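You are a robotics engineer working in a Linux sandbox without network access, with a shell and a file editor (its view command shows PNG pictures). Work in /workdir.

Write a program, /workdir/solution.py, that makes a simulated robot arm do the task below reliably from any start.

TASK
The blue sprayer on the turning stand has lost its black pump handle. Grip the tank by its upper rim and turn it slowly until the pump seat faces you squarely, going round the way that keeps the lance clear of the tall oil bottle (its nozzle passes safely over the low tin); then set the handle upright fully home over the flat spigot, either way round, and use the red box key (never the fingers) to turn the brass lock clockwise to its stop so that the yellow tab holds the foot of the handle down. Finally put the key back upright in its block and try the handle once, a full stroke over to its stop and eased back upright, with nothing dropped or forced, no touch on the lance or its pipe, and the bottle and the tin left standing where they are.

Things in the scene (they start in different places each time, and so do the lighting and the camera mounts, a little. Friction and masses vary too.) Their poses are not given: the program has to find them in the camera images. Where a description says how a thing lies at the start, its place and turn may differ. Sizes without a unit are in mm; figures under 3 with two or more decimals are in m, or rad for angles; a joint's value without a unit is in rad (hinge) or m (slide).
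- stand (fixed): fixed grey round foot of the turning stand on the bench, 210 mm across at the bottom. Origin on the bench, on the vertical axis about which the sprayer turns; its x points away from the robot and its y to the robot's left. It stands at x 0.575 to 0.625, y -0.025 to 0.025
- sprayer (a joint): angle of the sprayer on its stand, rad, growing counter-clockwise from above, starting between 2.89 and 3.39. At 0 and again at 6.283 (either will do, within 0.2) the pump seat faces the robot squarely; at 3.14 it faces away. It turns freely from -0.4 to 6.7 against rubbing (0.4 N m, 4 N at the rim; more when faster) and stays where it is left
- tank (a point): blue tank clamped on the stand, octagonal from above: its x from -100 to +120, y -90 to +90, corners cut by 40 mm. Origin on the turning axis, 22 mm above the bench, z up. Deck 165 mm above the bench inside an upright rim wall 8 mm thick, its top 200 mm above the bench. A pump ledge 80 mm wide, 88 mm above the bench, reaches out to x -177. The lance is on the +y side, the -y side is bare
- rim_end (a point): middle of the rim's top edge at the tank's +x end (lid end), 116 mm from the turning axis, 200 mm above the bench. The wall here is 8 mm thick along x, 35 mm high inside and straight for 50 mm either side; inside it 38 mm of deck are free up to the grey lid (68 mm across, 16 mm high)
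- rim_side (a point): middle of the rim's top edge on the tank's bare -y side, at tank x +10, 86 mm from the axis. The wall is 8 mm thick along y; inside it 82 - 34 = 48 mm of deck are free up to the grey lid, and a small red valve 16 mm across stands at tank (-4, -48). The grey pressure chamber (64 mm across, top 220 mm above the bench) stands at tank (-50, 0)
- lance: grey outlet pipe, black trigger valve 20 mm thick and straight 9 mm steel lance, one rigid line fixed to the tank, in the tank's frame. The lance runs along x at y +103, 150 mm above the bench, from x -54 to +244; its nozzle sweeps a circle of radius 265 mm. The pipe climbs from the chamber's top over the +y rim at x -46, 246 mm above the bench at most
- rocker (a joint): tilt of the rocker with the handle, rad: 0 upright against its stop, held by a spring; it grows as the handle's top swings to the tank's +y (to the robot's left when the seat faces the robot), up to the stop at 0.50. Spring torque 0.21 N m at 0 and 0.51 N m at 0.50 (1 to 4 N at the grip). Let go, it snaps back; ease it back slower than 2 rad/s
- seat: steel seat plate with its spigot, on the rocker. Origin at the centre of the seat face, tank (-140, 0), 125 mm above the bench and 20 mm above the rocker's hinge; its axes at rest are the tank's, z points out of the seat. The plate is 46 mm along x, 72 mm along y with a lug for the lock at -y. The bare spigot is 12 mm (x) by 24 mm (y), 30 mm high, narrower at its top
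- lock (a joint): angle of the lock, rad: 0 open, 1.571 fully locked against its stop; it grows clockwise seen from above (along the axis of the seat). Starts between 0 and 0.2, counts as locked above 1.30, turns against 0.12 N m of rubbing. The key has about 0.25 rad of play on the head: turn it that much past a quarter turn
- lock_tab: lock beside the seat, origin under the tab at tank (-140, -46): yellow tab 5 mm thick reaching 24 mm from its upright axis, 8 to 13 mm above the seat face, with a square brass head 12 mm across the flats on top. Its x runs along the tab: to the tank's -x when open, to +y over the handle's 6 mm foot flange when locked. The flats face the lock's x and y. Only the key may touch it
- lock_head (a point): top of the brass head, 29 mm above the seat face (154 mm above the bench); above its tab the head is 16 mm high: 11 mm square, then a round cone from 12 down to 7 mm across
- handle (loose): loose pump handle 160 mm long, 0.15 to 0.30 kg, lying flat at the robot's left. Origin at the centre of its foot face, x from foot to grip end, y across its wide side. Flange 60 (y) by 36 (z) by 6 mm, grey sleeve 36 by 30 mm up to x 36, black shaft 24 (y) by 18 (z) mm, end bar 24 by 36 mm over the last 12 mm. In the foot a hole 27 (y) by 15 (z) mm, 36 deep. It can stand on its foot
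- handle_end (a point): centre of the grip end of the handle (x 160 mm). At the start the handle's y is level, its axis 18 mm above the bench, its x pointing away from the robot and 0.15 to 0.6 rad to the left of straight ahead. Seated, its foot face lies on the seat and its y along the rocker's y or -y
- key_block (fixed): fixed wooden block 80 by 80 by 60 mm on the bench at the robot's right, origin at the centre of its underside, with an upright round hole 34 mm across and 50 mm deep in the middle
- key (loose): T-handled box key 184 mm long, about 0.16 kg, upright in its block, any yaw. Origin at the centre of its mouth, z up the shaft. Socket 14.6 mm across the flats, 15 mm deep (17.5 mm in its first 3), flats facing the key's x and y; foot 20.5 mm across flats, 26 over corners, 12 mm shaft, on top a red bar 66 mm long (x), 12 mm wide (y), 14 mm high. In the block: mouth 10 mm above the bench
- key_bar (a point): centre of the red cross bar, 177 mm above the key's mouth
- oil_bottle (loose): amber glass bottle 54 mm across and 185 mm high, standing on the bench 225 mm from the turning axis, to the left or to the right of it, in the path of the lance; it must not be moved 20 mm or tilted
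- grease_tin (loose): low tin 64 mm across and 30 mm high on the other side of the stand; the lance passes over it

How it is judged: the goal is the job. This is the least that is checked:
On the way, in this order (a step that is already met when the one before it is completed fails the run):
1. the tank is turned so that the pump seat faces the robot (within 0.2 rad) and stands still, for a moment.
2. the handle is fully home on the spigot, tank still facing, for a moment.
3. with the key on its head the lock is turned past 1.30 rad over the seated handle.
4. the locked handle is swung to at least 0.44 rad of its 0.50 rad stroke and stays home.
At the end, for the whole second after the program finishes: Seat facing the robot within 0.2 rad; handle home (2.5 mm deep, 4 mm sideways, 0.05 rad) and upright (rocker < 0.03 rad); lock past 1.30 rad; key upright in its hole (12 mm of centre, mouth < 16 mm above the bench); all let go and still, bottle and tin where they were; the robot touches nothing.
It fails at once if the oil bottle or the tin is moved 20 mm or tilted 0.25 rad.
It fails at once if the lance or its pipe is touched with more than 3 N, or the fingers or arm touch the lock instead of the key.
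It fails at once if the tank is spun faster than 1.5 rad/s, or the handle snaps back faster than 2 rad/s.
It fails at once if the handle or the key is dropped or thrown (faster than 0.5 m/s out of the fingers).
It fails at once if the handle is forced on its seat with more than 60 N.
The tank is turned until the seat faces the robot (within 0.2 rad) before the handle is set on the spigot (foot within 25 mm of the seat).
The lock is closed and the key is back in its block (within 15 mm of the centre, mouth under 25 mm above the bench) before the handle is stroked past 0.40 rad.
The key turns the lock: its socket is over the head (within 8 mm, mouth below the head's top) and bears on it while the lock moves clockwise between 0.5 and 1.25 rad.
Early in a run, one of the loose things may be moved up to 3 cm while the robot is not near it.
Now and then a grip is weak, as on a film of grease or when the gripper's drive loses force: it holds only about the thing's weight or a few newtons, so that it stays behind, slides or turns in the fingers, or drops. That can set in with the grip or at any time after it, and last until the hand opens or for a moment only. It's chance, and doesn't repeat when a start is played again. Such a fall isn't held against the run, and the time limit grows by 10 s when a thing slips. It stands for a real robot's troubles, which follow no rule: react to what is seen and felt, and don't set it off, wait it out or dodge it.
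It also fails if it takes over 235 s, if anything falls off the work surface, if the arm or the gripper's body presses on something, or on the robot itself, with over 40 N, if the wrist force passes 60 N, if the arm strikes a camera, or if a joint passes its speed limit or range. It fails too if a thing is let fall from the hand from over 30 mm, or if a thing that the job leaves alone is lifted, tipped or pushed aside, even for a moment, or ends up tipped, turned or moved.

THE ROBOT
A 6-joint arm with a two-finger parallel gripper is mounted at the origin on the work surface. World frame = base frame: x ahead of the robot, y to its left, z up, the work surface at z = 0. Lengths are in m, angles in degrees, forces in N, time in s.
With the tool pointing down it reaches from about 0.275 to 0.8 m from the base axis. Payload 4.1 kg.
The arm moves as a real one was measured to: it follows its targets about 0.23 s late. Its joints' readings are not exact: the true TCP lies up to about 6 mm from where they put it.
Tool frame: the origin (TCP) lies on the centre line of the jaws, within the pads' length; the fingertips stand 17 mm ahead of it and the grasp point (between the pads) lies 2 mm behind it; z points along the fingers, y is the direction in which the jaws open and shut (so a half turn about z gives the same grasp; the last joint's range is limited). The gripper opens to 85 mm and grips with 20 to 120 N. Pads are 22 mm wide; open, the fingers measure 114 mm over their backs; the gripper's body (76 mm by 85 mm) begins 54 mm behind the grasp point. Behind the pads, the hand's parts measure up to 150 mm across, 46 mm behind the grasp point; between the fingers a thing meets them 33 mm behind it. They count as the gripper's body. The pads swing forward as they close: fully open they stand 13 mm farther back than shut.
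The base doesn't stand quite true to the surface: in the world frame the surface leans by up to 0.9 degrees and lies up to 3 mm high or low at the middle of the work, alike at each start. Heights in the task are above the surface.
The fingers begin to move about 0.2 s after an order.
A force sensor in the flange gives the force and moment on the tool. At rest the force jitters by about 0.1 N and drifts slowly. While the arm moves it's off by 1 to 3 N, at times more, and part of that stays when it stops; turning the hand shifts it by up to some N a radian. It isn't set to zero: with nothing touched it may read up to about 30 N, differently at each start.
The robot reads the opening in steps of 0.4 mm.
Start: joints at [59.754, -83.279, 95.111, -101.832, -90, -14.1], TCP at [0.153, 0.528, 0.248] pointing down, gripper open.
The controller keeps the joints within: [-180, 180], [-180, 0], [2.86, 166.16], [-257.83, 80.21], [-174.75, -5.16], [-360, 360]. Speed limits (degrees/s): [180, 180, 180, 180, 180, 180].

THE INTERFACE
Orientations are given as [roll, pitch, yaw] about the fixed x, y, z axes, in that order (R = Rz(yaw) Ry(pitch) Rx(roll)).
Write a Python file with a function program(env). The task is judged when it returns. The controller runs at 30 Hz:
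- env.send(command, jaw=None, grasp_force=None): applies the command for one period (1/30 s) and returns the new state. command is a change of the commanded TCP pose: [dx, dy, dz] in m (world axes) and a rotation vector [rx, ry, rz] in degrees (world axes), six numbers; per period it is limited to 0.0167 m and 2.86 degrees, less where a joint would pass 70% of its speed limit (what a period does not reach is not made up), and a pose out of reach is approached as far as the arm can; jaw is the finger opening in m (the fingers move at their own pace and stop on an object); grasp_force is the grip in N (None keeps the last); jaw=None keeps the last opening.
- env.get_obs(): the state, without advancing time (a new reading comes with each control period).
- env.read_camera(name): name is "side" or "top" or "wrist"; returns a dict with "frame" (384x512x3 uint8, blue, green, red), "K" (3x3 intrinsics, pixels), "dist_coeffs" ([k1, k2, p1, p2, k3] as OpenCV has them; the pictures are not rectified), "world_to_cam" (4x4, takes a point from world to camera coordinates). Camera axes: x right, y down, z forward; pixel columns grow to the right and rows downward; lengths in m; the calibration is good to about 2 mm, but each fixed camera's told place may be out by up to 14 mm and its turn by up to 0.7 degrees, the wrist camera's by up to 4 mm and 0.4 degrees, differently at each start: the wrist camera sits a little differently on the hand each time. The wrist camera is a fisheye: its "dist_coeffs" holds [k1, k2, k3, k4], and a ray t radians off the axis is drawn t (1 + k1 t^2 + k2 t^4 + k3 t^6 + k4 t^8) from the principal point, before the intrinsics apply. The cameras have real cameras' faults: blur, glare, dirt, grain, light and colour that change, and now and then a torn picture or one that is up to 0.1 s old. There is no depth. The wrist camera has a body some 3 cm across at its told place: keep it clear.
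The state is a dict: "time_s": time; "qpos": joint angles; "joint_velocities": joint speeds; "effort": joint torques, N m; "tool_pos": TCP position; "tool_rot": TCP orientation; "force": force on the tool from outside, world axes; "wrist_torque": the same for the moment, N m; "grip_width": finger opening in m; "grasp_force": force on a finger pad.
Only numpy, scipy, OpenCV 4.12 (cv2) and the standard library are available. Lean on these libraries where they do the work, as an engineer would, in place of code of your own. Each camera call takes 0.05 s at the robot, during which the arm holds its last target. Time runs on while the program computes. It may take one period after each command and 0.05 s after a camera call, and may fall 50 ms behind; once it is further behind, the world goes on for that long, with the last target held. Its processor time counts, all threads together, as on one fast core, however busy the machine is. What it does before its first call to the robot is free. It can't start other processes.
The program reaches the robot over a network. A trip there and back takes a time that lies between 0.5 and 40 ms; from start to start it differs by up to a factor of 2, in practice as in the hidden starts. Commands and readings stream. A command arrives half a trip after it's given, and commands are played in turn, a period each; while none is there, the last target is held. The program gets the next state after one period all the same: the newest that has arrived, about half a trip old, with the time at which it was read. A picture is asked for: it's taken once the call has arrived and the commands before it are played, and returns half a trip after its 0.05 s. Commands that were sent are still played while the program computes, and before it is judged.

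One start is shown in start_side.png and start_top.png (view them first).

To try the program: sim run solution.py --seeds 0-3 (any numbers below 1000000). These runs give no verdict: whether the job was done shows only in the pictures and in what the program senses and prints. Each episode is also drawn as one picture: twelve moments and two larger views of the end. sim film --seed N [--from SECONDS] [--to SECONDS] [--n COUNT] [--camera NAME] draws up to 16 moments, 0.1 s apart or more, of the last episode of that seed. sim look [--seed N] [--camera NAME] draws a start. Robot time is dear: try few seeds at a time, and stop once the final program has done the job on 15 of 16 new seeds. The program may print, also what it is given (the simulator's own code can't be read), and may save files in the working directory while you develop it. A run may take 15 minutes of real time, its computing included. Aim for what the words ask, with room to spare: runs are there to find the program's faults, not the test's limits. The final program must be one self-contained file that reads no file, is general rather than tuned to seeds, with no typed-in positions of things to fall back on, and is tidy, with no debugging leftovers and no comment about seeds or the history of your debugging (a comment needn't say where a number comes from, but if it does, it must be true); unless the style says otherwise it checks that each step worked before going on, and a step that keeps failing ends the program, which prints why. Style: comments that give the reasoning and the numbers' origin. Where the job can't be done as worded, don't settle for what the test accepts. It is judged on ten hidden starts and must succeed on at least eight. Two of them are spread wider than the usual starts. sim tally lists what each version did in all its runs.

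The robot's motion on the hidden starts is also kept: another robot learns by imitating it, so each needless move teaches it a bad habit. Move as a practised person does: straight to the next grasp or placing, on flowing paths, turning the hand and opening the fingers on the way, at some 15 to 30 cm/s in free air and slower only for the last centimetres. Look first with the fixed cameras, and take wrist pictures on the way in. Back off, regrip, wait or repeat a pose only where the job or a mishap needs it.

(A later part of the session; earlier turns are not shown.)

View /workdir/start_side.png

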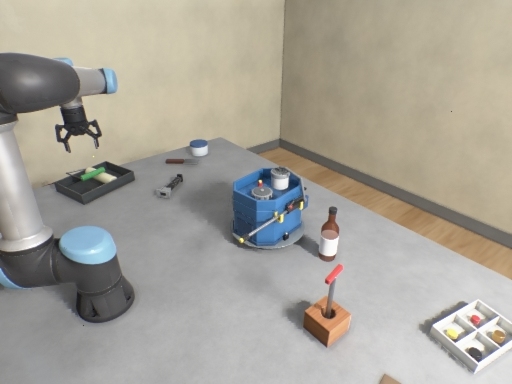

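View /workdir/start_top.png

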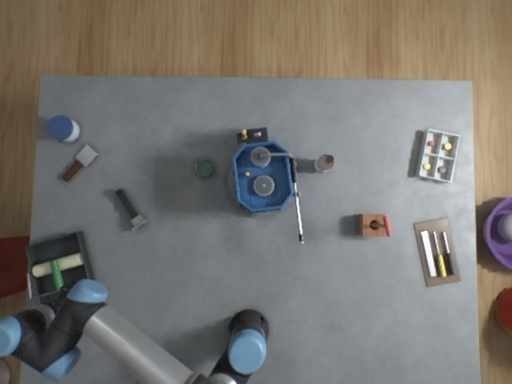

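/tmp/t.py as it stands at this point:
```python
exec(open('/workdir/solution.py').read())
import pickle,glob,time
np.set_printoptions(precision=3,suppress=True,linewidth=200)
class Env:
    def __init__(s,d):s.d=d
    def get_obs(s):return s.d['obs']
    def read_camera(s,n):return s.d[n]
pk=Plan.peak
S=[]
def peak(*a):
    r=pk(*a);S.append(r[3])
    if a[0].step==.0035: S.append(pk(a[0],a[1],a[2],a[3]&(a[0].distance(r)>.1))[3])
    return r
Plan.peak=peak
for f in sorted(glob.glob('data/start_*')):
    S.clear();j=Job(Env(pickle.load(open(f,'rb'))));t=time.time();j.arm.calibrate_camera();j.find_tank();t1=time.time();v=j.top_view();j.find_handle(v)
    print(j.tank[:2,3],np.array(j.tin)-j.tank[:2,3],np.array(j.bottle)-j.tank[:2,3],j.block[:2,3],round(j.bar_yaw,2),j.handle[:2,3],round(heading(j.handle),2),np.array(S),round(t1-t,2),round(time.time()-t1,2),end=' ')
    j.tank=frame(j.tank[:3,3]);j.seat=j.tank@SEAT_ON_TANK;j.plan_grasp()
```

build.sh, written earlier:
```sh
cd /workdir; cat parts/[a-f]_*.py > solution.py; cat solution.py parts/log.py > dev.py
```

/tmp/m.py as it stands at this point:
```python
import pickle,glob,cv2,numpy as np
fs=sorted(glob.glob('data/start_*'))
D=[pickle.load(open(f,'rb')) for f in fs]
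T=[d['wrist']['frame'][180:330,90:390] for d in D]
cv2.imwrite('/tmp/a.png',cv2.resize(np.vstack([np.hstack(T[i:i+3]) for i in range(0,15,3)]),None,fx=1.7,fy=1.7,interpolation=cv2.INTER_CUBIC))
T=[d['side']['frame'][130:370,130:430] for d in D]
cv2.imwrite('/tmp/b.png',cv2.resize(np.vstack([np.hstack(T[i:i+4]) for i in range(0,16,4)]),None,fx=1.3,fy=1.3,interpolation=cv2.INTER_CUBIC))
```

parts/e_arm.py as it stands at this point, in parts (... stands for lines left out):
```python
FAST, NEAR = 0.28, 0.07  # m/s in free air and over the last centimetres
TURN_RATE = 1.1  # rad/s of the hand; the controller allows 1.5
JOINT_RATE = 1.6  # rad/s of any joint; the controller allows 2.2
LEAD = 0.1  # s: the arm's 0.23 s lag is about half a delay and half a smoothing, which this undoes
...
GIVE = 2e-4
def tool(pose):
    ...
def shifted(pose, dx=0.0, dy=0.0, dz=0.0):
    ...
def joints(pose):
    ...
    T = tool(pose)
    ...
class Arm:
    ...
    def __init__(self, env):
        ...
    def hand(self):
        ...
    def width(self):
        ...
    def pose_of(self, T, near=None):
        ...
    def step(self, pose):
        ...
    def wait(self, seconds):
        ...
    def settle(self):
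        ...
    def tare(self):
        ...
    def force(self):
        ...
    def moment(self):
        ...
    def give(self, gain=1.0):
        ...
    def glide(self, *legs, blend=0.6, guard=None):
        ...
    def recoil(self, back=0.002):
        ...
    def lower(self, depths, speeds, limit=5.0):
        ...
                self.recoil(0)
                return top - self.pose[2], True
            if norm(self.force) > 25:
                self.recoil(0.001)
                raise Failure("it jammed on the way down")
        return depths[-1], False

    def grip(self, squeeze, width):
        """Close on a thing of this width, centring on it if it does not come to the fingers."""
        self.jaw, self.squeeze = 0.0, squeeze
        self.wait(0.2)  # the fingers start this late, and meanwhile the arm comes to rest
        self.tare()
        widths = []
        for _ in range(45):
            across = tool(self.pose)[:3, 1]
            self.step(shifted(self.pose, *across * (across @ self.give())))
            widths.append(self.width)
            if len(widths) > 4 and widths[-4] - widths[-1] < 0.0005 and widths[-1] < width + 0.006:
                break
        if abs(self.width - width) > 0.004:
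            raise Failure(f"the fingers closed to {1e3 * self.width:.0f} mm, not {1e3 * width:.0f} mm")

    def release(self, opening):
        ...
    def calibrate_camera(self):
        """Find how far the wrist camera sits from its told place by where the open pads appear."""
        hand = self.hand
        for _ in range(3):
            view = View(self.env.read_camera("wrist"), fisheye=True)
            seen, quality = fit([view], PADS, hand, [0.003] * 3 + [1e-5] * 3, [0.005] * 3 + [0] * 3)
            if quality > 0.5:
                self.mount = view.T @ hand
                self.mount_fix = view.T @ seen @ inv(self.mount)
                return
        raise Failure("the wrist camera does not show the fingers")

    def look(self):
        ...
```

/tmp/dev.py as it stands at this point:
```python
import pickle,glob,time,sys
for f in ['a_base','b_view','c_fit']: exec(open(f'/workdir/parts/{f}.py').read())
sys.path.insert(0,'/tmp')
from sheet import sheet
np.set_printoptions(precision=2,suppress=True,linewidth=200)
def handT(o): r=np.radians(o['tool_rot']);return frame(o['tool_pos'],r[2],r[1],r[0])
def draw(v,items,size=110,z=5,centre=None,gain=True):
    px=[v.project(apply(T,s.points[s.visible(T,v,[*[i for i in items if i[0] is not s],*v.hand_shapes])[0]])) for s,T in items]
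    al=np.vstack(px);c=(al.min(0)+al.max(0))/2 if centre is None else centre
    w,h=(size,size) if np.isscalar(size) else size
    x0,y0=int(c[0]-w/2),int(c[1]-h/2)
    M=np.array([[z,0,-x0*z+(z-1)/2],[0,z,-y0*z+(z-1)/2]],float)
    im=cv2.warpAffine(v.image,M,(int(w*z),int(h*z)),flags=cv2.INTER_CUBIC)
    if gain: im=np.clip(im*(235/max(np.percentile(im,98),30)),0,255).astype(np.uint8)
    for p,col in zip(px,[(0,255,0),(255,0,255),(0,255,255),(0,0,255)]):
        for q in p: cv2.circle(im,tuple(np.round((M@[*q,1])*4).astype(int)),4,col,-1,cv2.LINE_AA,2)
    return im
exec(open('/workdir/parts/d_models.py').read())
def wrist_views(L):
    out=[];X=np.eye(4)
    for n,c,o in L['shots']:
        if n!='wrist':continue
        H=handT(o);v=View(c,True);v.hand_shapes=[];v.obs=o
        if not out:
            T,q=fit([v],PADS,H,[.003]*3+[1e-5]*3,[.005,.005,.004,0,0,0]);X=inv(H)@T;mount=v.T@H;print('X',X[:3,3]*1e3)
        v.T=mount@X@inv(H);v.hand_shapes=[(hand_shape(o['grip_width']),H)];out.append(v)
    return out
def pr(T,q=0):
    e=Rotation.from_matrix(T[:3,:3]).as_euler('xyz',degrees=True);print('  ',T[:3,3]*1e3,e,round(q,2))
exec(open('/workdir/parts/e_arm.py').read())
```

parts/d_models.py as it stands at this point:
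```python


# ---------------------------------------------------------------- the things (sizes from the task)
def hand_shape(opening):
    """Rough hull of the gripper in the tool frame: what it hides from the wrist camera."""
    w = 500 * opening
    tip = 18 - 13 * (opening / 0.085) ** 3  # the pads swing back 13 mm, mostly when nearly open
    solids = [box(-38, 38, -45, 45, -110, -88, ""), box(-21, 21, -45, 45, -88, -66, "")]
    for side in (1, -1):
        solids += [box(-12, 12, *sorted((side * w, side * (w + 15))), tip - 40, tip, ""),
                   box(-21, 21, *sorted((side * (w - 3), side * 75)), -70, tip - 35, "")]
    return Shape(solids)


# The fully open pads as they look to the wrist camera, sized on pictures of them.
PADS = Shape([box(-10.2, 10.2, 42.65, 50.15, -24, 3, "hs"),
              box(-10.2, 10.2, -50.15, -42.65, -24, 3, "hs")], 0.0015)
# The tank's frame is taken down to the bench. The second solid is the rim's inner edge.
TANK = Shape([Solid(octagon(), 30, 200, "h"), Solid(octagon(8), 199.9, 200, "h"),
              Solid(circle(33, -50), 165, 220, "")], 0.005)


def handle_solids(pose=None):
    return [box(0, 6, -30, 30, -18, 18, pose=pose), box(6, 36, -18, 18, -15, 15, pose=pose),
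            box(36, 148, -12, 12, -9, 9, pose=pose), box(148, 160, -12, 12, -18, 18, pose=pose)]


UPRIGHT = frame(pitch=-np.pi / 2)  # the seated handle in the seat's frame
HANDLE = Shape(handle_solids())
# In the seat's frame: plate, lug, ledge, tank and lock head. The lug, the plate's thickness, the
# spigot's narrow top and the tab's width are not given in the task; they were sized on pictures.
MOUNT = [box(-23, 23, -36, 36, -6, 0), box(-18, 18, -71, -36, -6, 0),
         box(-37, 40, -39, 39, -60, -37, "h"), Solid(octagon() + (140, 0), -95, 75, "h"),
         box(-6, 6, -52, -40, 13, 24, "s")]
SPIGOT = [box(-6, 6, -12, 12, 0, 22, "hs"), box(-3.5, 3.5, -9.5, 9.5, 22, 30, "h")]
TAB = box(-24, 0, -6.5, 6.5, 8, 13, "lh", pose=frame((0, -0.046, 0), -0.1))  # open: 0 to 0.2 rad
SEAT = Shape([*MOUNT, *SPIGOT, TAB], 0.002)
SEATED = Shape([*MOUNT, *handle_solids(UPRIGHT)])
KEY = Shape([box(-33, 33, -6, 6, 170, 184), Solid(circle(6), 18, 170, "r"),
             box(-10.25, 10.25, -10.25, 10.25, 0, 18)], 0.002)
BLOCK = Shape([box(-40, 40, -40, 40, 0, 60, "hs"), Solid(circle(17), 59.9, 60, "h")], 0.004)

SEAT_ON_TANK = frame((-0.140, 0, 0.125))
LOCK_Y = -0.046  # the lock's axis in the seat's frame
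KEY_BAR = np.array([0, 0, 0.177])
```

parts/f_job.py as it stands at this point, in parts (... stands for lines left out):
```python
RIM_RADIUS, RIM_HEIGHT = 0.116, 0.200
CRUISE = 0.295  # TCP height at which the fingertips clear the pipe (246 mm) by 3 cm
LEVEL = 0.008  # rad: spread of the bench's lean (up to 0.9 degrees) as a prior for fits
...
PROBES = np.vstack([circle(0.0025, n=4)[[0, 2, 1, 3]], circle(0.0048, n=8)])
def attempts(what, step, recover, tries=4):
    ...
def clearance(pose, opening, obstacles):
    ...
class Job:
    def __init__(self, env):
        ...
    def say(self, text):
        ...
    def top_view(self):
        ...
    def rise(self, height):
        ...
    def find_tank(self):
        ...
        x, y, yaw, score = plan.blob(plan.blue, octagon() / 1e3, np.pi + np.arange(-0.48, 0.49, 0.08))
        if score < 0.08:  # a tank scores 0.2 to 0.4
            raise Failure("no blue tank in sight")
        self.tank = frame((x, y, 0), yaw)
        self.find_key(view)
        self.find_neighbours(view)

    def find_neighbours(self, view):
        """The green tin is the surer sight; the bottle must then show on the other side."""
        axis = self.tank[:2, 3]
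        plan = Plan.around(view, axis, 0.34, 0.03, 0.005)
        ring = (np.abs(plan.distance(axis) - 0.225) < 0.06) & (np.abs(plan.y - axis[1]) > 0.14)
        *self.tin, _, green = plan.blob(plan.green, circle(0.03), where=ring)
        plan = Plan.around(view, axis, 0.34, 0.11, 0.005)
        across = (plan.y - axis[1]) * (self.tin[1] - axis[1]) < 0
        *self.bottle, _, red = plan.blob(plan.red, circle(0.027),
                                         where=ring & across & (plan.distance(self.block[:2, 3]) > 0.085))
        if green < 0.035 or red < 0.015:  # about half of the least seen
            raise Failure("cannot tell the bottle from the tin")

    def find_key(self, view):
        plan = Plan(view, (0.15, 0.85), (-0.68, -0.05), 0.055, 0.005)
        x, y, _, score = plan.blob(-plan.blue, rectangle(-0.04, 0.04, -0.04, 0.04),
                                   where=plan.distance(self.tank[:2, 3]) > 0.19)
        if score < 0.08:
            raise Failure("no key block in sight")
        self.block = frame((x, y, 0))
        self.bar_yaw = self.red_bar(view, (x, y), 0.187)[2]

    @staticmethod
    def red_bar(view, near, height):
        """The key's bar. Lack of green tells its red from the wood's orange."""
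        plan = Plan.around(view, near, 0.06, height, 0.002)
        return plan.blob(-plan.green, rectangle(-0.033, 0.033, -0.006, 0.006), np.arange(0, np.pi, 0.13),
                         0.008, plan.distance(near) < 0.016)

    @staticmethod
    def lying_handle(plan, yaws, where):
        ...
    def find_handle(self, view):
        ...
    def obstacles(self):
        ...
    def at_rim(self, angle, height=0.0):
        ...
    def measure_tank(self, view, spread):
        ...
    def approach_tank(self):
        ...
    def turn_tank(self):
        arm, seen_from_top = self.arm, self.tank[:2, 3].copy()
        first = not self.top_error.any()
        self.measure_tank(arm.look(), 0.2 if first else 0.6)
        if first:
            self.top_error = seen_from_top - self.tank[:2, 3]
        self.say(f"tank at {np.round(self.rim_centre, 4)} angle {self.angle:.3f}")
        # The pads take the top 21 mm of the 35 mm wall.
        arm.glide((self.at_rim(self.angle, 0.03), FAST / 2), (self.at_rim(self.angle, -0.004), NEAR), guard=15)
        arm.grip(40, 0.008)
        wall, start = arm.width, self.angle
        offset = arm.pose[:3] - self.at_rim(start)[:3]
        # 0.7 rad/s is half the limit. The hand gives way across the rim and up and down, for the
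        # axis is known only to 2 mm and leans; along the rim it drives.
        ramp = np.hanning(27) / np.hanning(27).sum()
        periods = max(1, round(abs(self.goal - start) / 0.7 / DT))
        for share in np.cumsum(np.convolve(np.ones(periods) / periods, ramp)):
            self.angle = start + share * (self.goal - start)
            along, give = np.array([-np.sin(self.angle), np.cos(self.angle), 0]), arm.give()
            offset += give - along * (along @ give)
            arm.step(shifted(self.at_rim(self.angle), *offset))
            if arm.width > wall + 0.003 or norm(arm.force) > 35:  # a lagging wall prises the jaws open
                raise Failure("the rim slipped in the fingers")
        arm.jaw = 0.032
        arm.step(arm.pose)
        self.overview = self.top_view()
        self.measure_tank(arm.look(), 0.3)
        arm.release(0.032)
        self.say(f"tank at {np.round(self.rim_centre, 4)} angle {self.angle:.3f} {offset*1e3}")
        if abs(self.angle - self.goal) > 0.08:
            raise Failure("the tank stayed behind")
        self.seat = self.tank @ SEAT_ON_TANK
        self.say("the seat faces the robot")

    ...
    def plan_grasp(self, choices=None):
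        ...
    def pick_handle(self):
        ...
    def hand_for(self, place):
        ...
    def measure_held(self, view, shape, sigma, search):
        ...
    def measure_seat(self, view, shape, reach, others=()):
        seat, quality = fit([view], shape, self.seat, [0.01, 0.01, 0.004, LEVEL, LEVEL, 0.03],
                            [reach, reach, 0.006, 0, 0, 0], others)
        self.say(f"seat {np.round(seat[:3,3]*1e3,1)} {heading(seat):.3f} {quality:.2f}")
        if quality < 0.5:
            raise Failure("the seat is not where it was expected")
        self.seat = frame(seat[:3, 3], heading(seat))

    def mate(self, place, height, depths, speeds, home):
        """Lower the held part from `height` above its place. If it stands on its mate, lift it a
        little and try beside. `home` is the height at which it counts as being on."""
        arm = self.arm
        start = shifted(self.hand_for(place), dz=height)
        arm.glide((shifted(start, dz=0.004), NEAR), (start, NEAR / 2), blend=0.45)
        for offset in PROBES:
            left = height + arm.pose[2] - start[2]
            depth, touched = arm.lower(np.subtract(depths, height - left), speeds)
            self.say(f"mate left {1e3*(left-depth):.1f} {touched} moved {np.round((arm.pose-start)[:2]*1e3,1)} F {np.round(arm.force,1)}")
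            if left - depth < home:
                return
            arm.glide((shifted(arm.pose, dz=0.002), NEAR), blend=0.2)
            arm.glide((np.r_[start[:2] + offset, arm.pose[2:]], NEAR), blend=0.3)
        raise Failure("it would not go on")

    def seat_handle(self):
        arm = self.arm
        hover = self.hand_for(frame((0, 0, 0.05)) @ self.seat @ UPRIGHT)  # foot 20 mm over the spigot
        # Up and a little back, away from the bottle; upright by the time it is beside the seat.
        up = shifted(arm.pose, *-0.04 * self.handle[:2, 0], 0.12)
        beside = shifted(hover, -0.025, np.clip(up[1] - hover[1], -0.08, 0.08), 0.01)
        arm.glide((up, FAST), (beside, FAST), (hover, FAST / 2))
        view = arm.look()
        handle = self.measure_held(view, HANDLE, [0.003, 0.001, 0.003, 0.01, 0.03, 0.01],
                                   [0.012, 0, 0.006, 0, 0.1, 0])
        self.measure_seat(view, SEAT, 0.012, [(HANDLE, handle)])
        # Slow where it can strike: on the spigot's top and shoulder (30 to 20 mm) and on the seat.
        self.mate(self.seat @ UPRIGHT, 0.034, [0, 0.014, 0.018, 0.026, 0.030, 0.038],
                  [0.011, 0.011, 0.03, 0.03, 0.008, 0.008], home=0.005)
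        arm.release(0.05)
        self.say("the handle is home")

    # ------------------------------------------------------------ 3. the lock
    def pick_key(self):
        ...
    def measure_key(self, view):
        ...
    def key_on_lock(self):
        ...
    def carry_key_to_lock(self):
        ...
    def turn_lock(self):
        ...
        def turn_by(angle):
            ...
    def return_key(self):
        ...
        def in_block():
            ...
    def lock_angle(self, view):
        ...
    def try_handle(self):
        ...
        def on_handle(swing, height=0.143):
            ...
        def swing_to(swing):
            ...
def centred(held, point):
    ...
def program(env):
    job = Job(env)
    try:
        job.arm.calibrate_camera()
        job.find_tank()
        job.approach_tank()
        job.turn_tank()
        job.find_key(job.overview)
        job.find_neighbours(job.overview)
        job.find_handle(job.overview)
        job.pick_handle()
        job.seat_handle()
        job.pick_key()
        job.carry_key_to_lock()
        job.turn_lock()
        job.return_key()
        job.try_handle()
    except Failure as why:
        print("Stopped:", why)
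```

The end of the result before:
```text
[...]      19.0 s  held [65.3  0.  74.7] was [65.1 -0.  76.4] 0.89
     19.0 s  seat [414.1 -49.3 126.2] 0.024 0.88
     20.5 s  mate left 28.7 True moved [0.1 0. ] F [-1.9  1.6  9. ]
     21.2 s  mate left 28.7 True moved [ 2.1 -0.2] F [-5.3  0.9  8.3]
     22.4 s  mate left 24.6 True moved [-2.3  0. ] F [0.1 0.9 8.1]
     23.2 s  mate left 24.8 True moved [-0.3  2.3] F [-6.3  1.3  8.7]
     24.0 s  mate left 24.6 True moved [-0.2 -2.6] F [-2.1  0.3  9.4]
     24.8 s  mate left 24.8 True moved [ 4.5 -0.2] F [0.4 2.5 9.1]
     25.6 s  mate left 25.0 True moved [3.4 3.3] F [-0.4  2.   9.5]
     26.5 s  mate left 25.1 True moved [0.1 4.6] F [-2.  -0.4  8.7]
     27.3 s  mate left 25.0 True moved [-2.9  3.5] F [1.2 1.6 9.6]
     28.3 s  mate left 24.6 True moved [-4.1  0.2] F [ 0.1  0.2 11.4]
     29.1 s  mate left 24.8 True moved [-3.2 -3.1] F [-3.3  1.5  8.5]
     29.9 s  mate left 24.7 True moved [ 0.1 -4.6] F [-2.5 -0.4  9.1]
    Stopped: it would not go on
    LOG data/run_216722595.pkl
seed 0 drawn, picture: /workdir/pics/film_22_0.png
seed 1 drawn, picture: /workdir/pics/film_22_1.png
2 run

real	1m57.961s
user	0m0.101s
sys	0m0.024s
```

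```bash
cd /workdir; cat > /tmp/tr.py <<'E'
import pickle,sys,numpy as np
np.set_printoptions(precision=1,suppress=True,linewidth=200,floatmode='fixed')
L=pickle.load(open(sys.argv[1],'rb'));a,b=float(sys.argv[2]),float(sys.argv[3]);k=int(sys.argv[4]) if len(sys.argv)>4 else 1
S=[o for c,j,o in L['steps'] if a<=o['time_s']<=b];F=np.mean([o['force'] for o in S[:3]],0);M=np.mean([o['wrist_torque'] for o in S[:3]],0)
for o in S[::k]: print('%.2f'%o['time_s'],o['tool_pos']*1e3,o['tool_rot'],'F',o['force']-F,'M*10',(o['wrist_torque']-M)*10,'w %.1f g %.0f'%(o['grip_width']*1e3,o['grasp_force']))
E
python3 /tmp/tr.py data/run_216722595.pkl 19.5 23.4 2; sim film --seed 1 --from 14 --to 26 --n 12 --camera wrist
```

```text
19.50 [401.2 -48.0 267.7] [ 179.8   45.8 -178.7] F [-0.2  0.4  0.6] M*10 [ 0.0 -0.1  0.0] w 22.1 g 98
19.57 [402.7 -48.9 264.8] [ 179.7   46.1 -178.7] F [ 0.1  0.0 -0.2] M*10 [-0.0  0.2 -0.1] w 22.1 g 98
19.63 [403.8 -49.5 262.3] [ 179.6   46.3 -178.7] F [-0.3  0.0 -0.2] M*10 [-0.2  0.5 -0.0] w 22.1 g 98
19.70 [404.4 -49.8 260.6] [ 179.6   46.4 -178.7] F [-0.7 -0.5  0.3] M*10 [-0.2  0.4  0.0] w 22.1 g 98
19.77 [404.6 -49.9 259.5] [ 179.6   46.4 -178.7] F [-0.1 -0.2 -0.5] M*10 [-0.1  0.5  0.2] w 22.1 g 98
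19.83 [404.7 -50.0 259.0] [ 179.6   46.5 -178.7] F [-0.1 -0.1 -0.3] M*10 [-0.1  0.4  0.1] w 22.1 g 98
19.90 [404.7 -50.0 258.8] [ 179.6   46.5 -178.7] F [-0.3 -0.0 -0.1] M*10 [-0.0  0.1  0.1] w 22.1 g 98
19.97 [404.7 -50.0 258.3] [ 179.6   46.5 -178.7] F [-0.0  0.2  0.2] M*10 [-0.0  0.2  0.1] w 22.1 g 98
20.03 [404.7 -50.0 257.6] [ 179.6   46.5 -178.7] F [-0.6 -0.0  0.2] M*10 [-0.0  0.8  0.2] w 22.1 g 98
20.10 [404.7 -50.0 256.9] [ 179.6   46.5 -178.7] F [-0.7  0.2 -0.4] M*10 [0.1 1.1 0.1] w 22.1 g 98
20.17 [404.7 -50.0 256.1] [ 179.6   46.5 -178.7] F [-0.6  0.3  0.1] M*10 [-0.0  1.1  0.1] w 22.1 g 98
20.23 [404.7 -50.0 255.4] [ 179.6   46.5 -178.7] F [-0.5  0.5  0.0] M*10 [-0.1  1.2  0.1] w 22.1 g 98
20.30 [404.7 -50.0 254.7] [ 179.6   46.5 -178.7] F [-0.6  0.1 -0.3] M*10 [-0.1  1.1  0.1] w 22.1 g 98
20.37 [404.7 -50.0 254.0] [ 179.6   46.5 -178.7] F [-0.6  0.1  0.5] M*10 [ 0.1 -0.0  0.1] w 22.1 g 98
20.43 [404.9 -50.0 253.7] [ 179.6   46.5 -178.6] F [-1.9  1.3  7.3] M*10 [ 2.8 -8.9  1.8] w 22.1 g 99
20.50 [405.0 -50.0 253.5] [ 179.7   46.6 -178.6] F [-3.3  1.7 13.0] M*10 [  5.1 -14.8   3.1] w 22.1 g 99
20.57 [405.1 -50.0 253.5] [ 179.7   46.6 -178.6] F [-3.3  1.4 10.4] M*10 [  4.6 -10.0   2.9] w 22.1 g 99
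20.63 [404.9 -50.0 253.8] [ 179.6   46.5 -178.6] F [-1.5  0.1  2.0] M*10 [1.0 0.9 1.0] w 22.1 g 99
20.70 [404.8 -50.0 254.4] [ 179.6   46.5 -178.7] F [-0.5 -0.2  0.5] M*10 [-0.1  1.9  0.0] w 22.1 g 98
20.77 [404.9 -50.1 254.9] [ 179.6   46.5 -178.7] F [-1.5 -0.4  0.3] M*10 [-0.3  3.7 -0.0] w 22.1 g 98
20.83 [405.3 -50.1 255.0] [ 179.6   46.5 -178.7] F [-3.6 -0.4 -0.1] M*10 [0.1 9.5 0.5] w 22.1 g 98
20.90 [406.1 -50.1 255.0] [ 179.6   46.4 -178.7] F [-6.7 -0.3  0.4] M*10 [ 1.0 16.4  1.1] w 22.1 g 98
20.97 [406.6 -50.1 254.9] [ 179.6   46.4 -178.7] F [-8.8  0.3  1.3] M*10 [ 0.8 21.9  0.9] w 22.1 g 98
21.03 [406.8 -50.1 254.8] [ 179.6   46.4 -178.7] F [-10.1   0.2   1.6] M*10 [ 0.2 24.3  0.7] w 22.1 g 98
21.10 [406.9 -50.2 254.4] [ 179.6   46.4 -178.7] F [-10.2  -0.4   1.7] M*10 [-0.7 25.0  0.3] w 22.1 g 99
21.17 [406.9 -50.2 253.8] [ 179.6   46.4 -178.7] F [-10.3   0.1   4.5] M*10 [ 0.4 19.8  0.9] w 22.1 g 99
21.23 [407.0 -50.2 253.7] [ 179.6   46.5 -178.7] F [-11.6   0.8  10.1] M*10 [ 2.7 12.9  2.1] w 22.1 g 99
21.30 [407.1 -50.2 253.6] [ 179.7   46.5 -178.6] F [-12.3   1.5  12.6] M*10 [ 4.3 10.3  3.1] w 22.1 g 100
21.37 [406.9 -50.2 253.7] [ 179.7   46.5 -178.6] F [-11.2   1.1   7.5] M*10 [ 3.3 17.3  2.8] w 22.1 g 100
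21.43 [406.7 -50.3 254.0] [ 179.6   46.4 -178.7] F [-9.4  0.2 -0.1] M*10 [ 0.0 26.1  0.7] w 22.1 g 99
21.50 [406.6 -50.3 254.3] [ 179.5   46.4 -178.8] F [-8.6 -0.1 -1.2] M*10 [-0.8 25.2  0.0] w 22.1 g 99
21.57 [406.2 -50.3 254.6] [ 179.5   46.4 -178.8] F [-6.1 -0.5 -1.0] M*10 [-0.9 19.1 -0.4] w 22.1 g 99
21.63 [405.1 -50.2 255.0] [ 179.5   46.4 -178.7] F [-1.2 -0.2 -0.3] M*10 [-0.3  4.7 -0.1] w 22.1 g 98
21.70 [403.8 -50.1 255.4] [ 179.6   46.5 -178.7] F [-0.3  0.0  0.2] M*10 [-0.0  0.4  0.0] w 22.1 g 98
21.77 [402.9 -50.1 255.5] [ 179.6   46.5 -178.7] F [0.1 0.2 0.1] M*10 [-0.1  0.3  0.1] w 22.1 g 98
21.83 [402.5 -50.1 255.2] [ 179.6   46.5 -178.7] F [0.3 0.4 0.5] M*10 [ 0.2  0.1 -0.0] w 22.1 g 98
21.90 [402.3 -50.0 254.7] [ 179.6   46.5 -178.7] F [-0.1  0.2  0.3] M*10 [-0.0  0.2  0.1] w 22.1 g 98
21.97 [402.3 -50.0 254.0] [ 179.6   46.5 -178.7] F [-0.3  0.1 -0.3] M*10 [0.0 0.3 0.1] w 22.1 g 98
22.03 [402.3 -50.0 253.3] [ 179.6   46.5 -178.7] F [ 0.1  0.3 -0.5] M*10 [0.0 0.2 0.1] w 22.1 g 98
22.10 [402.3 -50.0 252.6] [ 179.6   46.5 -178.7] F [0.2 0.4 0.1] M*10 [ 0.0  0.2 -0.0] w 22.1 g 98
22.17 [402.3 -50.0 251.8] [ 179.6   46.5 -178.7] F [0.2 0.3 0.1] M*10 [-0.0  0.3 -0.0] w 22.1 g 98
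22.23 [402.3 -50.0 251.1] [ 179.6   46.5 -178.7] F [0.4 0.1 0.1] M*10 [-0.1  0.2  0.1] w 22.1 g 98
22.30 [402.3 -50.0 250.3] [ 179.6   46.5 -178.7] F [0.2 0.1 0.4] M*10 [ 0.0  0.2 -0.0] w 22.1 g 98
22.37 [402.4 -50.0 249.7] [ 179.6   46.5 -178.7] F [-0.7  0.7  4.1] M*10 [ 1.1 -5.3  0.7] w 22.1 g 98
22.43 [402.6 -50.0 249.5] [ 179.7   46.6 -178.6] F [-1.5  0.7  9.3] M*10 [  2.3 -12.5   1.4] w 22.1 g 99
22.50 [402.7 -50.0 249.4] [ 179.7   46.6 -178.6] F [-2.4  1.2 11.4] M*10 [  3.4 -14.2   2.1] w 22.1 g 99
22.57 [402.6 -50.0 249.6] [ 179.7   46.6 -178.6] F [-1.2  0.8  5.5] M*10 [ 1.4 -6.1  0.9] w 22.1 g 99
22.63 [402.4 -50.0 250.0] [ 179.6   46.5 -178.7] F [-0.4  0.1  0.1] M*10 [0.0 0.5 0.0] w 22.1 g 98
22.70 [402.4 -50.0 250.7] [ 179.6   46.5 -178.7] F [-0.2 -0.1  0.2] M*10 [ 0.0  0.2 -0.0] w 22.1 g 98
22.77 [402.6 -49.8 251.0] [ 179.6   46.5 -178.7] F [-0.5 -0.0  0.3] M*10 [-0.5  1.8 -0.3] w 22.1 g 98
22.83 [403.2 -49.2 251.1] [ 179.6   46.5 -178.7] F [-2.9 -0.6  0.3] M*10 [-1.9  8.4 -1.2] w 22.1 g 98
22.90 [403.8 -48.5 251.0] [ 179.6   46.4 -178.7] F [-5.5 -0.9  0.6] M*10 [-3.3 15.9 -2.0] w 22.1 g 98
22.97 [404.2 -48.0 250.9] [ 179.6   46.4 -178.7] F [-7.7 -0.9  0.9] M*10 [-4.0 20.1 -2.6] w 22.1 g 98
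23.03 [404.4 -47.8 250.7] [ 179.6   46.4 -178.7] F [-8.8 -0.1  1.6] M*10 [-1.5 21.2 -0.9] w 22.1 g 99
23.10 [404.4 -47.7 250.1] [ 179.6   46.4 -178.7] F [-9.1  0.3  1.5] M*10 [-0.7 21.6 -0.5] w 22.1 g 99
23.17 [404.5 -47.7 249.8] [ 179.6   46.4 -178.7] F [-9.7  0.4  7.7] M*10 [ 1.0 12.9  0.8] w 22.1 g 99
23.23 [404.5 -47.7 249.6] [ 179.7   46.5 -178.6] F [-10.6   1.1  12.6] M*10 [2.5 6.6 1.6] w 22.1 g 99
23.30 [404.5 -47.7 249.6] [ 179.7   46.5 -178.6] F [-10.5   1.4  10.8] M*10 [3.0 9.5 1.9] w 22.1 g 100
23.37 [404.3 -47.8 249.8] [ 179.6   46.5 -178.7] F [-8.8 -0.0  2.9] M*10 [ 0.3 19.0  0.4] w 22.1 g 99
picture: /workdir/pics/part_0_1.png
```

```bash
cd /workdir; cat >> parts/log.py <<'E'
_fit = fit
def fit(views, shape, pose, sigma, search=None, others=(), pivot=(0, 0, 0)):
    r = _fit(views, shape, pose, sigma, search, others, pivot)
    nm = lambda s: [k for k, v in globals().items() if v is s][0]
    v = views[0]
    LOG['notes'].append(dict(shot=len(LOG['shots']) - 1, T=v.T, hand=getattr(v, 'hand', None), shape=nm(shape), pose=pose, sigma=sigma,
                             search=search, others=[(nm(s), p) for s, p in others], pivot=pivot, out=r))
    return r
E
cat >> /tmp/dev.py <<'E'
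def load(f):
    L=pickle.load(open(f,'rb'))
    for n in L['notes']:
        name,c,o=L['shots'][n['shot']];v=View(c,name=='wrist');v.T=n['T'];v.hand=n['hand'];v.obs=o
        if n['hand'] is not None:v.hand_shapes=[(hand_shape(o['grip_width']),n['hand'])]
        n['view']=v
    return L
def refit(n,**k):
    a=dict(shape=globals()[n['shape']],pose=n['pose'],sigma=n['sigma'],search=n['search'],others=[(globals()[s],p) for s,p in n['others']],pivot=n['pivot']);a.update(k)
    return fit([n['view']],**a)
E
cat > /tmp/t.py <<'E'
exec(open('/tmp/dev.py').read())
L=pickle.load(open('data/run_216722595.pkl','rb'));V=wrist_views(L);v=V[-1];H=v.hand_shapes[0][1];print(v.obs['tool_pos'],v.eye)
G=tool([.1,0,.008,np.pi,-np.pi/4,0]);Hd,q=fit([v],HANDLE,H@inv(G),[0.003, 0.001, 0.003, 0.01, 0.03, 0.01],[0.012, 0, 0.006, 0, 0.1, 0],pivot=(.1,0,0));pr(Hd,q);pr(inv(H)@Hd);pr(inv(G))
for x in (.405,.408,.411):
  for z in (.124,.128):
    S,q=fit([v],SEAT,frame((x,-.047,z),.02),[0.01, 0.01, 0.004, LEVEL:=.008, LEVEL, 0.03],[.012,.012,.006,0,0,0],[(HANDLE,Hd)]);pr(S,q)
c=v.project(apply(S,[0,-.005,.045]))
sheet([draw(v,[(SEAT,S),(HANDLE,Hd)],(130,160),7,c),draw(v,[(SEAT,frame((9,0,0)))],(130,160),7,c)],2,'/tmp/a.png')
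E
python3 /tmp/t.py
```

View /tmp/a.png

```text
X [-0.79 -1.66 -0.54]
[ 0.4  -0.05  0.27] [ 0.26 -0.02  0.31]
   [403.45 -45.17 174.78] [ -9.02 -88.44   9.95] 0.89
   [65.32 -0.   74.71] [179.48  43.5  179.63] 0
   [65.05 -0.   76.37] [180.  45. 180.] 0
   [414.14 -49.36 126.12] [0.15 0.87 1.37] 0.86
   [409.68 -49.12 127.33] [0.3  1.25 1.15] 0.9
   [414.06 -49.35 126.21] [0.12 0.9  1.35] 0.87
   [409.33 -48.92 128.12] [-0.25  0.38  0.26] 0.91
   [409.37 -48.93 128.06] [-0.25  0.35  0.26] 0.9
   [413.98 -49.31 126.33] [0.12 0.95 1.33] 0.87
```

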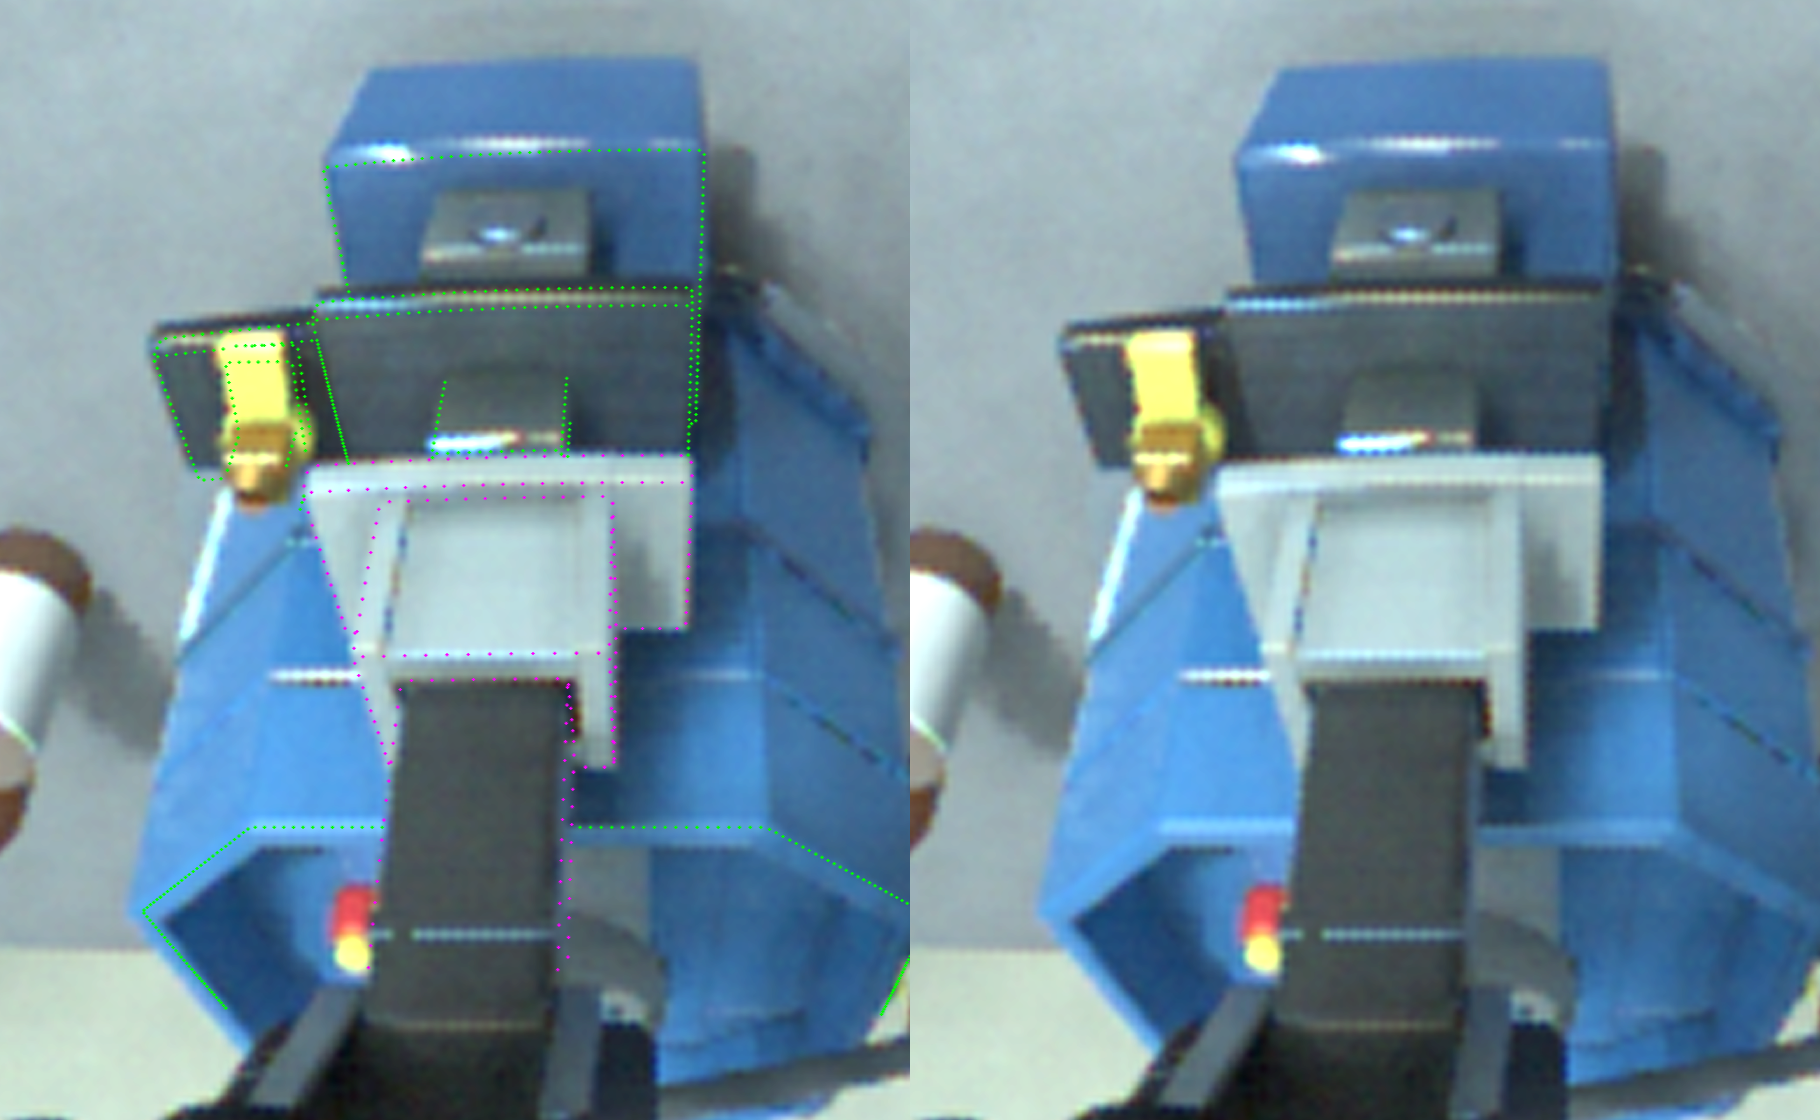

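```bash
cd /workdir; python3 - <<'E'
exec(open('/tmp/ed.py').read())
s=open('parts/c_fit.py').read()
s=s[:s.index('def fit(')]+'''def fit(view, shape, pose, sigma, search, others=(), pivot=(0, 0, 0)):
    """Move a shape until its edges lie on those in the picture.

    sigma: how well the pose is known already (shift and turn along the shape's own axes).
    search: half-widths of the ranges to scan in the same six directions.
    others: (shape, pose) pairs that may hide parts of it, besides the hand.
    pivot: the point of the shape that the turns are about.
    Returns the pose and the share of the edge points that found an edge.
    """
    def measure(change, reach):
        return Edges(view, shape, pose @ twist(change, pivot), [*others, *view.hand_shapes], reach, pivot)

    def scan(centre, ranges):
        """A grid of changes about the centre, best first, at about a pixel's pitch."""
        spans, pitch = ranges * gain, 0.7
        while np.prod(2 * np.ceil(spans / pitch) + 1) > 5000:
            pitch *= 1.1
        axes = [np.linspace(-r, r, 2 * int(np.ceil(s / pitch)) + 1) for r, s in zip(ranges, spans)]
        grid = np.stack(np.meshgrid(*axes), -1).reshape(-1, 6)
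        edges = measure(centre, int(norm(spans)) + 4)
        return edges, grid[np.argsort(-edges.support(grid))]

    def refine(edges, centre, change, spreads):
        """Reweighted least squares, taking an edge to be good to about a pixel."""
        for spread in spreads:
            offset, weight = edges.nearest(edges.jacobian @ change, spread)
            weighted = edges.jacobian.T * weight * edges.weight
            change = np.linalg.solve(prior + weighted @ edges.jacobian, weighted @ offset - prior @ centre)
        return change, np.average(weight > 0.2, weights=edges.weight)

    prior = np.diag(1 / np.square(sigma))
    gain = np.percentile(np.abs(measure(np.zeros(6), 1).jacobian), 80, axis=0) + 1e-9  # pixels per unit
    best = scan(np.zeros(6), np.asarray(search, float))[1][0]
    # Bevels, highlights and shadows draw lines beside the true edges. So the best few distinct
    # poses nearby are each refined, and the one with the most evidence wins.
    edges, grid = scan(best, np.minimum(search, 4 / gain))
    rivals = []
    while len(grid) and len(rivals) < 5:
        rivals.append(refine(edges, best, grid[0], (1.5, 1.2, 1.0))[0])
        grid = grid[norm((grid - grid[0]) * gain, axis=1) > 1.8]
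    best = best + rivals[np.argmax(edges.support(np.array(rivals)))]
    change, quality = refine(measure(best, 4), best, np.zeros(6), (1.2, 1.0, 1.0, 1.0))
    return pose @ twist(best + change, pivot), float(quality)
'''
open('parts/c_fit.py','w').write(s)
sub('e_arm.py','fit([view]','fit(view');sub('f_job.py','fit([view]','fit(view')
sub('log.py','v = views[0]','v = views')
for f in ['/tmp/dev.py','/tmp/t.py']:
    s=open(f).read().replace('fit([v]','fit(v').replace("fit([n['view']]","fit(n['view']");open(f,'w').write(s)
sub('d_models.py','SPIGOT = [box(-6, 6, -12, 12, 0, 22, "hs"), box(-3.5, 3.5, -9.5, 9.5, 22, 30, "h")]','SPIGOT = [box(-6, 6, -12, 12, 0, 22, "hs"), box(-4, 4, -10, 10, 22, 30, "")]')
s=open('parts/f_job.py').read()
a=s.index('    def mate(');b=s.index('    def seat_handle')
s=s[:a]+'''    def mate(self, place, height, depths, speeds, home):
        """Lower the held part from `height` above its place until it is within `home` of it.

        The spigot narrows in steps of 2 mm, which do not guide a part that lands on one. So when it
        stands on something it is lifted a hair and tried beside; a wall felt on the way says that
        the middle is the other way, and a place that lets it deeper becomes the new centre.
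        """
        arm = self.arm
        start = shifted(self.hand_for(place), dz=height)
        arm.glide((shifted(start, dz=0.006), NEAR), (start, NEAR / 2), blend=0.45)
        lowest, centre, probes = np.inf, None, []
        for _ in range(18):
            left = height + arm.pose[2] - start[2]
            depth, touched = arm.lower(np.subtract(depths, height - left), speeds)
            self.say(f"mate left {1e3*(left-depth):.1f} {touched} moved {np.round((arm.pose-start)[:2]*1e3,1)} F {np.round(arm.force,1)}")
            left -= depth
            if left < home:
                return
            if left < lowest - 0.002:
                lowest, centre, probes = left, arm.pose[:2].copy(), list(PROBES)
            if not probes:
                break
            arm.glide((shifted(arm.pose, dz=0.0015), NEAR), blend=0.2)
            arm.settle()
            wall = arm.slide(centre + probes.pop(0))
            if wall is not None:
                arm.slide(arm.pose[:2] + 0.0037 * wall)  # a step's width and half the play
        raise Failure("it would not go on")

'''+s[b:]
s=s.replace('frame((0, 0, 0.05)) @ self.seat @ UPRIGHT)  # foot 20 mm over the spigot','frame((0, 0, 0.06)) @ self.seat @ UPRIGHT)  # the spigot shows under the foot')
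a=s.index('    def find_neighbours');b=s.index('    def find_key')
s=s[:a]+'''    def find_neighbours(self, view):
        """The green tin is the surer sight; the bottle must then show on the other side."""
        def ring(plan):
            return (np.abs(plan.distance(axis) - 0.225) < 0.06) & (np.abs(plan.y - axis[1]) > 0.14)

        axis = self.tank[:2, 3]
        low, high = (Plan.around(view, axis, 0.34, z, 0.005) for z in (0.03, 0.11))
        *tin, _, green = low.blob(low.green, circle(0.03), where=ring(low))
        across = (high.y - axis[1]) * (tin[1] - axis[1]) < 0
        *bottle, _, red = high.blob(high.red, circle(0.027),
                                    where=ring(high) & across & (high.distance(self.block[:2, 3]) > 0.085))
        if green < 0.035 or red < 0.015:  # under half of the least seen
            raise Failure("cannot tell the bottle from the tin")
        self.tin, self.bottle = np.array(tin), np.array(bottle)

    def refind_neighbours(self, view):
        """Either may have been nudged since. One that the arm now hides keeps its place."""
        low, high = Plan.around(view, self.tin, 0.1, 0.03, 0.003), Plan.around(view, self.bottle, 0.1, 0.11, 0.003)
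        *tin, _, green = low.blob(low.green, circle(0.03), where=low.distance(self.tin) < 0.04)
        *bottle, _, red = high.blob(high.red, circle(0.027), where=high.distance(self.bottle) < 0.04)
        if green > 0.06:
            self.tin = np.array(tin)
        if red > 0.04:
            self.bottle = np.array(bottle)

'''+s[b:]
s=s.replace('''            self.top_error = seen_from_top - self.tank[:2, 3]
''','''            self.top_error = seen_from_top - self.tank[:2, 3]
            for place in (self.tin, self.bottle, self.block[:2, 3]):
                place -= self.top_error
''').replace('''        job.find_key(job.overview)
        job.find_neighbours(job.overview)
''','''        job.refind_neighbours(job.overview)
''')
open('parts/f_job.py','w').write(s)
sub('e_arm.py','''    def grip(self''','''    def slide(self, goal):
        """Feel sideways to (x, y). Returns the direction of a wall's push if one stops it."""
        self.tare()
        while norm(goal - self.pose[:2]) > 1e-5:
            way = goal - self.pose[:2]
            self.step(shifted(self.pose, *way * min(1, 0.009 * DT / norm(way))))
            if self.force[:2] @ way < -2 * norm(way):
                break
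        else:
            self.wait(0.15)
        push = self.force[:2]
        if norm(push) < 2:
            return None
        self.recoil(0.0004)
        self.wait(0.15)
        return push / norm(push)

    def grip(self''')
E
sh build.sh; python3 /tmp/t.py;  sim run dev.py --seeds 0-1
```

```text
X [-0.77 -1.65 -0.55]
[ 0.4  -0.05  0.27] [ 0.26 -0.02  0.31]
   [403.67 -45.19 174.78] [ -8.86 -88.51   9.86] 0.87
   [65.16 -0.03 74.87] [179.56  43.57 179.65] 0
   [65.05 -0.   76.37] [180.  45. 180.] 0
   [409.38 -48.97 128.08] [-0.2   0.34  0.28] 0.89
   [409.36 -48.95 128.1 ] [-0.2   0.37  0.29] 0.9
   [409.41 -48.95 128.04] [-0.22  0.33  0.26] 0.88
   [409.36 -48.96 128.1 ] [-0.21  0.36  0.28] 0.9
   [409.42 -48.95 128.01] [-0.21  0.36  0.3 ] 0.88
   [409.64 -49.1  127.42] [0.29 1.24 1.1 ] 0.89
seed 0: ran (54.28 s, 0.19 s of it while the program computed)
  peaks (forces smoothed over 0.04 s; joint_speed as a share of its limit): {'wrist_N': 13.43, 'joint_speed': 0.46}
  printed:
      3.0 s  tank at [ 0.5626 -0.0174  0.2033] angle 2.908
     10.9 s  tank at [ 0.5627 -0.0188  0.2025] angle 6.261 [-0.14488617 -0.47322704 -3.39995121]
     10.9 s  the seat faces the robot
     10.9 s  grasp 0.057 (np.float64(0.7853981633974483), 0.09, 0.046)
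     14.1 s  handle [0.3309 0.3411 0.0218] 0.82
     14.1 s  grasp 0.057 (np.float64(0.7853981633974483), 0.09, 0.046)
     19.4 s  held [58.2 -0.5 66.1] was [58.  -0.  69.3] 0.96
     19.4 s  seat [424.1 -14.4 127.6] -0.016 0.92
     22.9 s  mate left 1.8 True moved [0.1 0. ] F [-0.8  1.6  8.6]
     23.2 s  the handle is home
     26.0 s  block [ 550.  -424.     3.7] 0.86 key [ 548.9 -424.9   11.9] [ 548.3 -422.1  188.8] 0.85
     30.7 s  held [ -7.    1.1 170.5] was [  0.2   0.  172. ] 0.66
     30.7 s  seat [424.  -11.9 125.9] 0.004 0.90
     32.4 s  mate left 12.4 True moved [0.  0.1] F [-0.6  1.2  9. ]
     34.1 s  mate left 12.3 True moved [0.1 0.8] F [-0.8  0.2  9.2]
     35.1 s  mate left 12.3 True moved [-2.4  0.1] F [-0.3  0.1  8.3]
     36.6 s  mate left 9.2 True moved [-0.   2.5] F [-1.3  0.6 10.6]
     38.2 s  mate left 9.5 True moved [0.  2.3] F [-0.8 -0.4  8.3]
     39.3 s  mate left 9.1 True moved [-2.5  2.5] F [-0.8 -0.   4.6]
     40.5 s  mate left 9.1 True moved [-0.1  5.1] F [-0.7  0.6  7.6]
     42.4 s  mate left 9.5 True moved [-0.4  2. ] F [-0.6  0.1  8.2]
     43.9 s  mate left 9.4 True moved [-0.1  2.4] F [-0.9  0.1  9.2]
     45.6 s  mate left 9.0 True moved [0.4 4.6] F [-1.6  0.4  8.8]
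     46.8 s  mate left 9.0 True moved [-0.1  7.2] F [-0.7 -0.   9.3]
     47.9 s  mate left 8.7 True moved [-3.4  5.9] F [0.4 0.5 3. ]
     49.0 s  mate left 9.4 True moved [-4.8  2.6] F [-0.5  0.2  8.6]
     50.3 s  mate left 9.2 True moved [-3.3 -0.6] F [-0.1  0.4 10.9]
     51.5 s  mate left 9.3 True moved [-0. -2.] F [-0.2  0.3 10.6]
     53.0 s  mate left 9.4 True moved [ 0.4 -1.4] F [-1.2 -0.3  9. ]
    Stopped: it would not go on
    LOG data/run_217047879.pkl
seed 1: ran (44.13 s, 0.29 s of it while the program computed)
  peaks (forces smoothed over 0.04 s; joint_speed as a share of its limit): {'wrist_N': 24.97, 'joint_speed': 0.47}
  printed:
      3.1 s  tank at [ 0.5508 -0.0465  0.2015] angle 3.365
     11.0 s  tank at [ 0.5442 -0.0424  0.1987] angle 0.020 [-2.03090469 -1.63687555 -3.13570283]
     11.0 s  the seat faces the robot
     11.0 s  grasp 0.007 (np.float64(0.7853981633974483), 0.1, 0.036)
     13.8 s  handle [0.5079 0.2318 0.0229] 0.93
     13.8 s  grasp 0.004 (np.float64(0.7853981633974483), 0.09, 0.036)
     18.9 s  held [58.1 -0.1 68. ] was [58.   0.  69.3] 0.87
     18.9 s  seat [409.7 -49.1 127.7] 0.005 0.87
     22.4 s  mate left 1.7 True moved [0.1 0. ] F [-0.8  0.9  7.6]
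     22.8 s  the handle is home
     25.8 s  block [ 4.277e+02 -5.062e+02 -3.000e-01] 0.83 key [ 428.4 -503.5    7.1] [ 428.4 -504.5  184.1] 0.97
     30.6 s  held [  9.7  -0.7 172.3] was [ -0.9   0.  172. ] 0.78
     30.6 s  seat [413.7 -49.2 130.1] 0.018 0.84
     32.8 s  mate left 6.6 True moved [ 0. -0.] F [-0.4  0.2  8.6]
     33.9 s  mate left 6.7 True moved [ 2.6 -0.1] F [-0.  -0.   8.6]
     35.3 s  mate left 6.5 True moved [-2.4 -0.1] F [-1.   0.3  9.6]
     36.4 s  mate left 6.9 True moved [0.1 2.4] F [-0.3 -0.1  8.4]
     38.2 s  mate left 1.7 True moved [ 0.  -2.7] F [-1.1 -0.9  8.5]
     42.4 s  turned 2.06 M 0.04 run 0.06
    Stopped: the lock's stop was not felt where it should be
    LOG data/run_217006464.pkl
seed 0 drawn, picture: /workdir/pics/film_24_0.png
seed 1 drawn, picture: /workdir/pics/film_24_1.png
2 run
```

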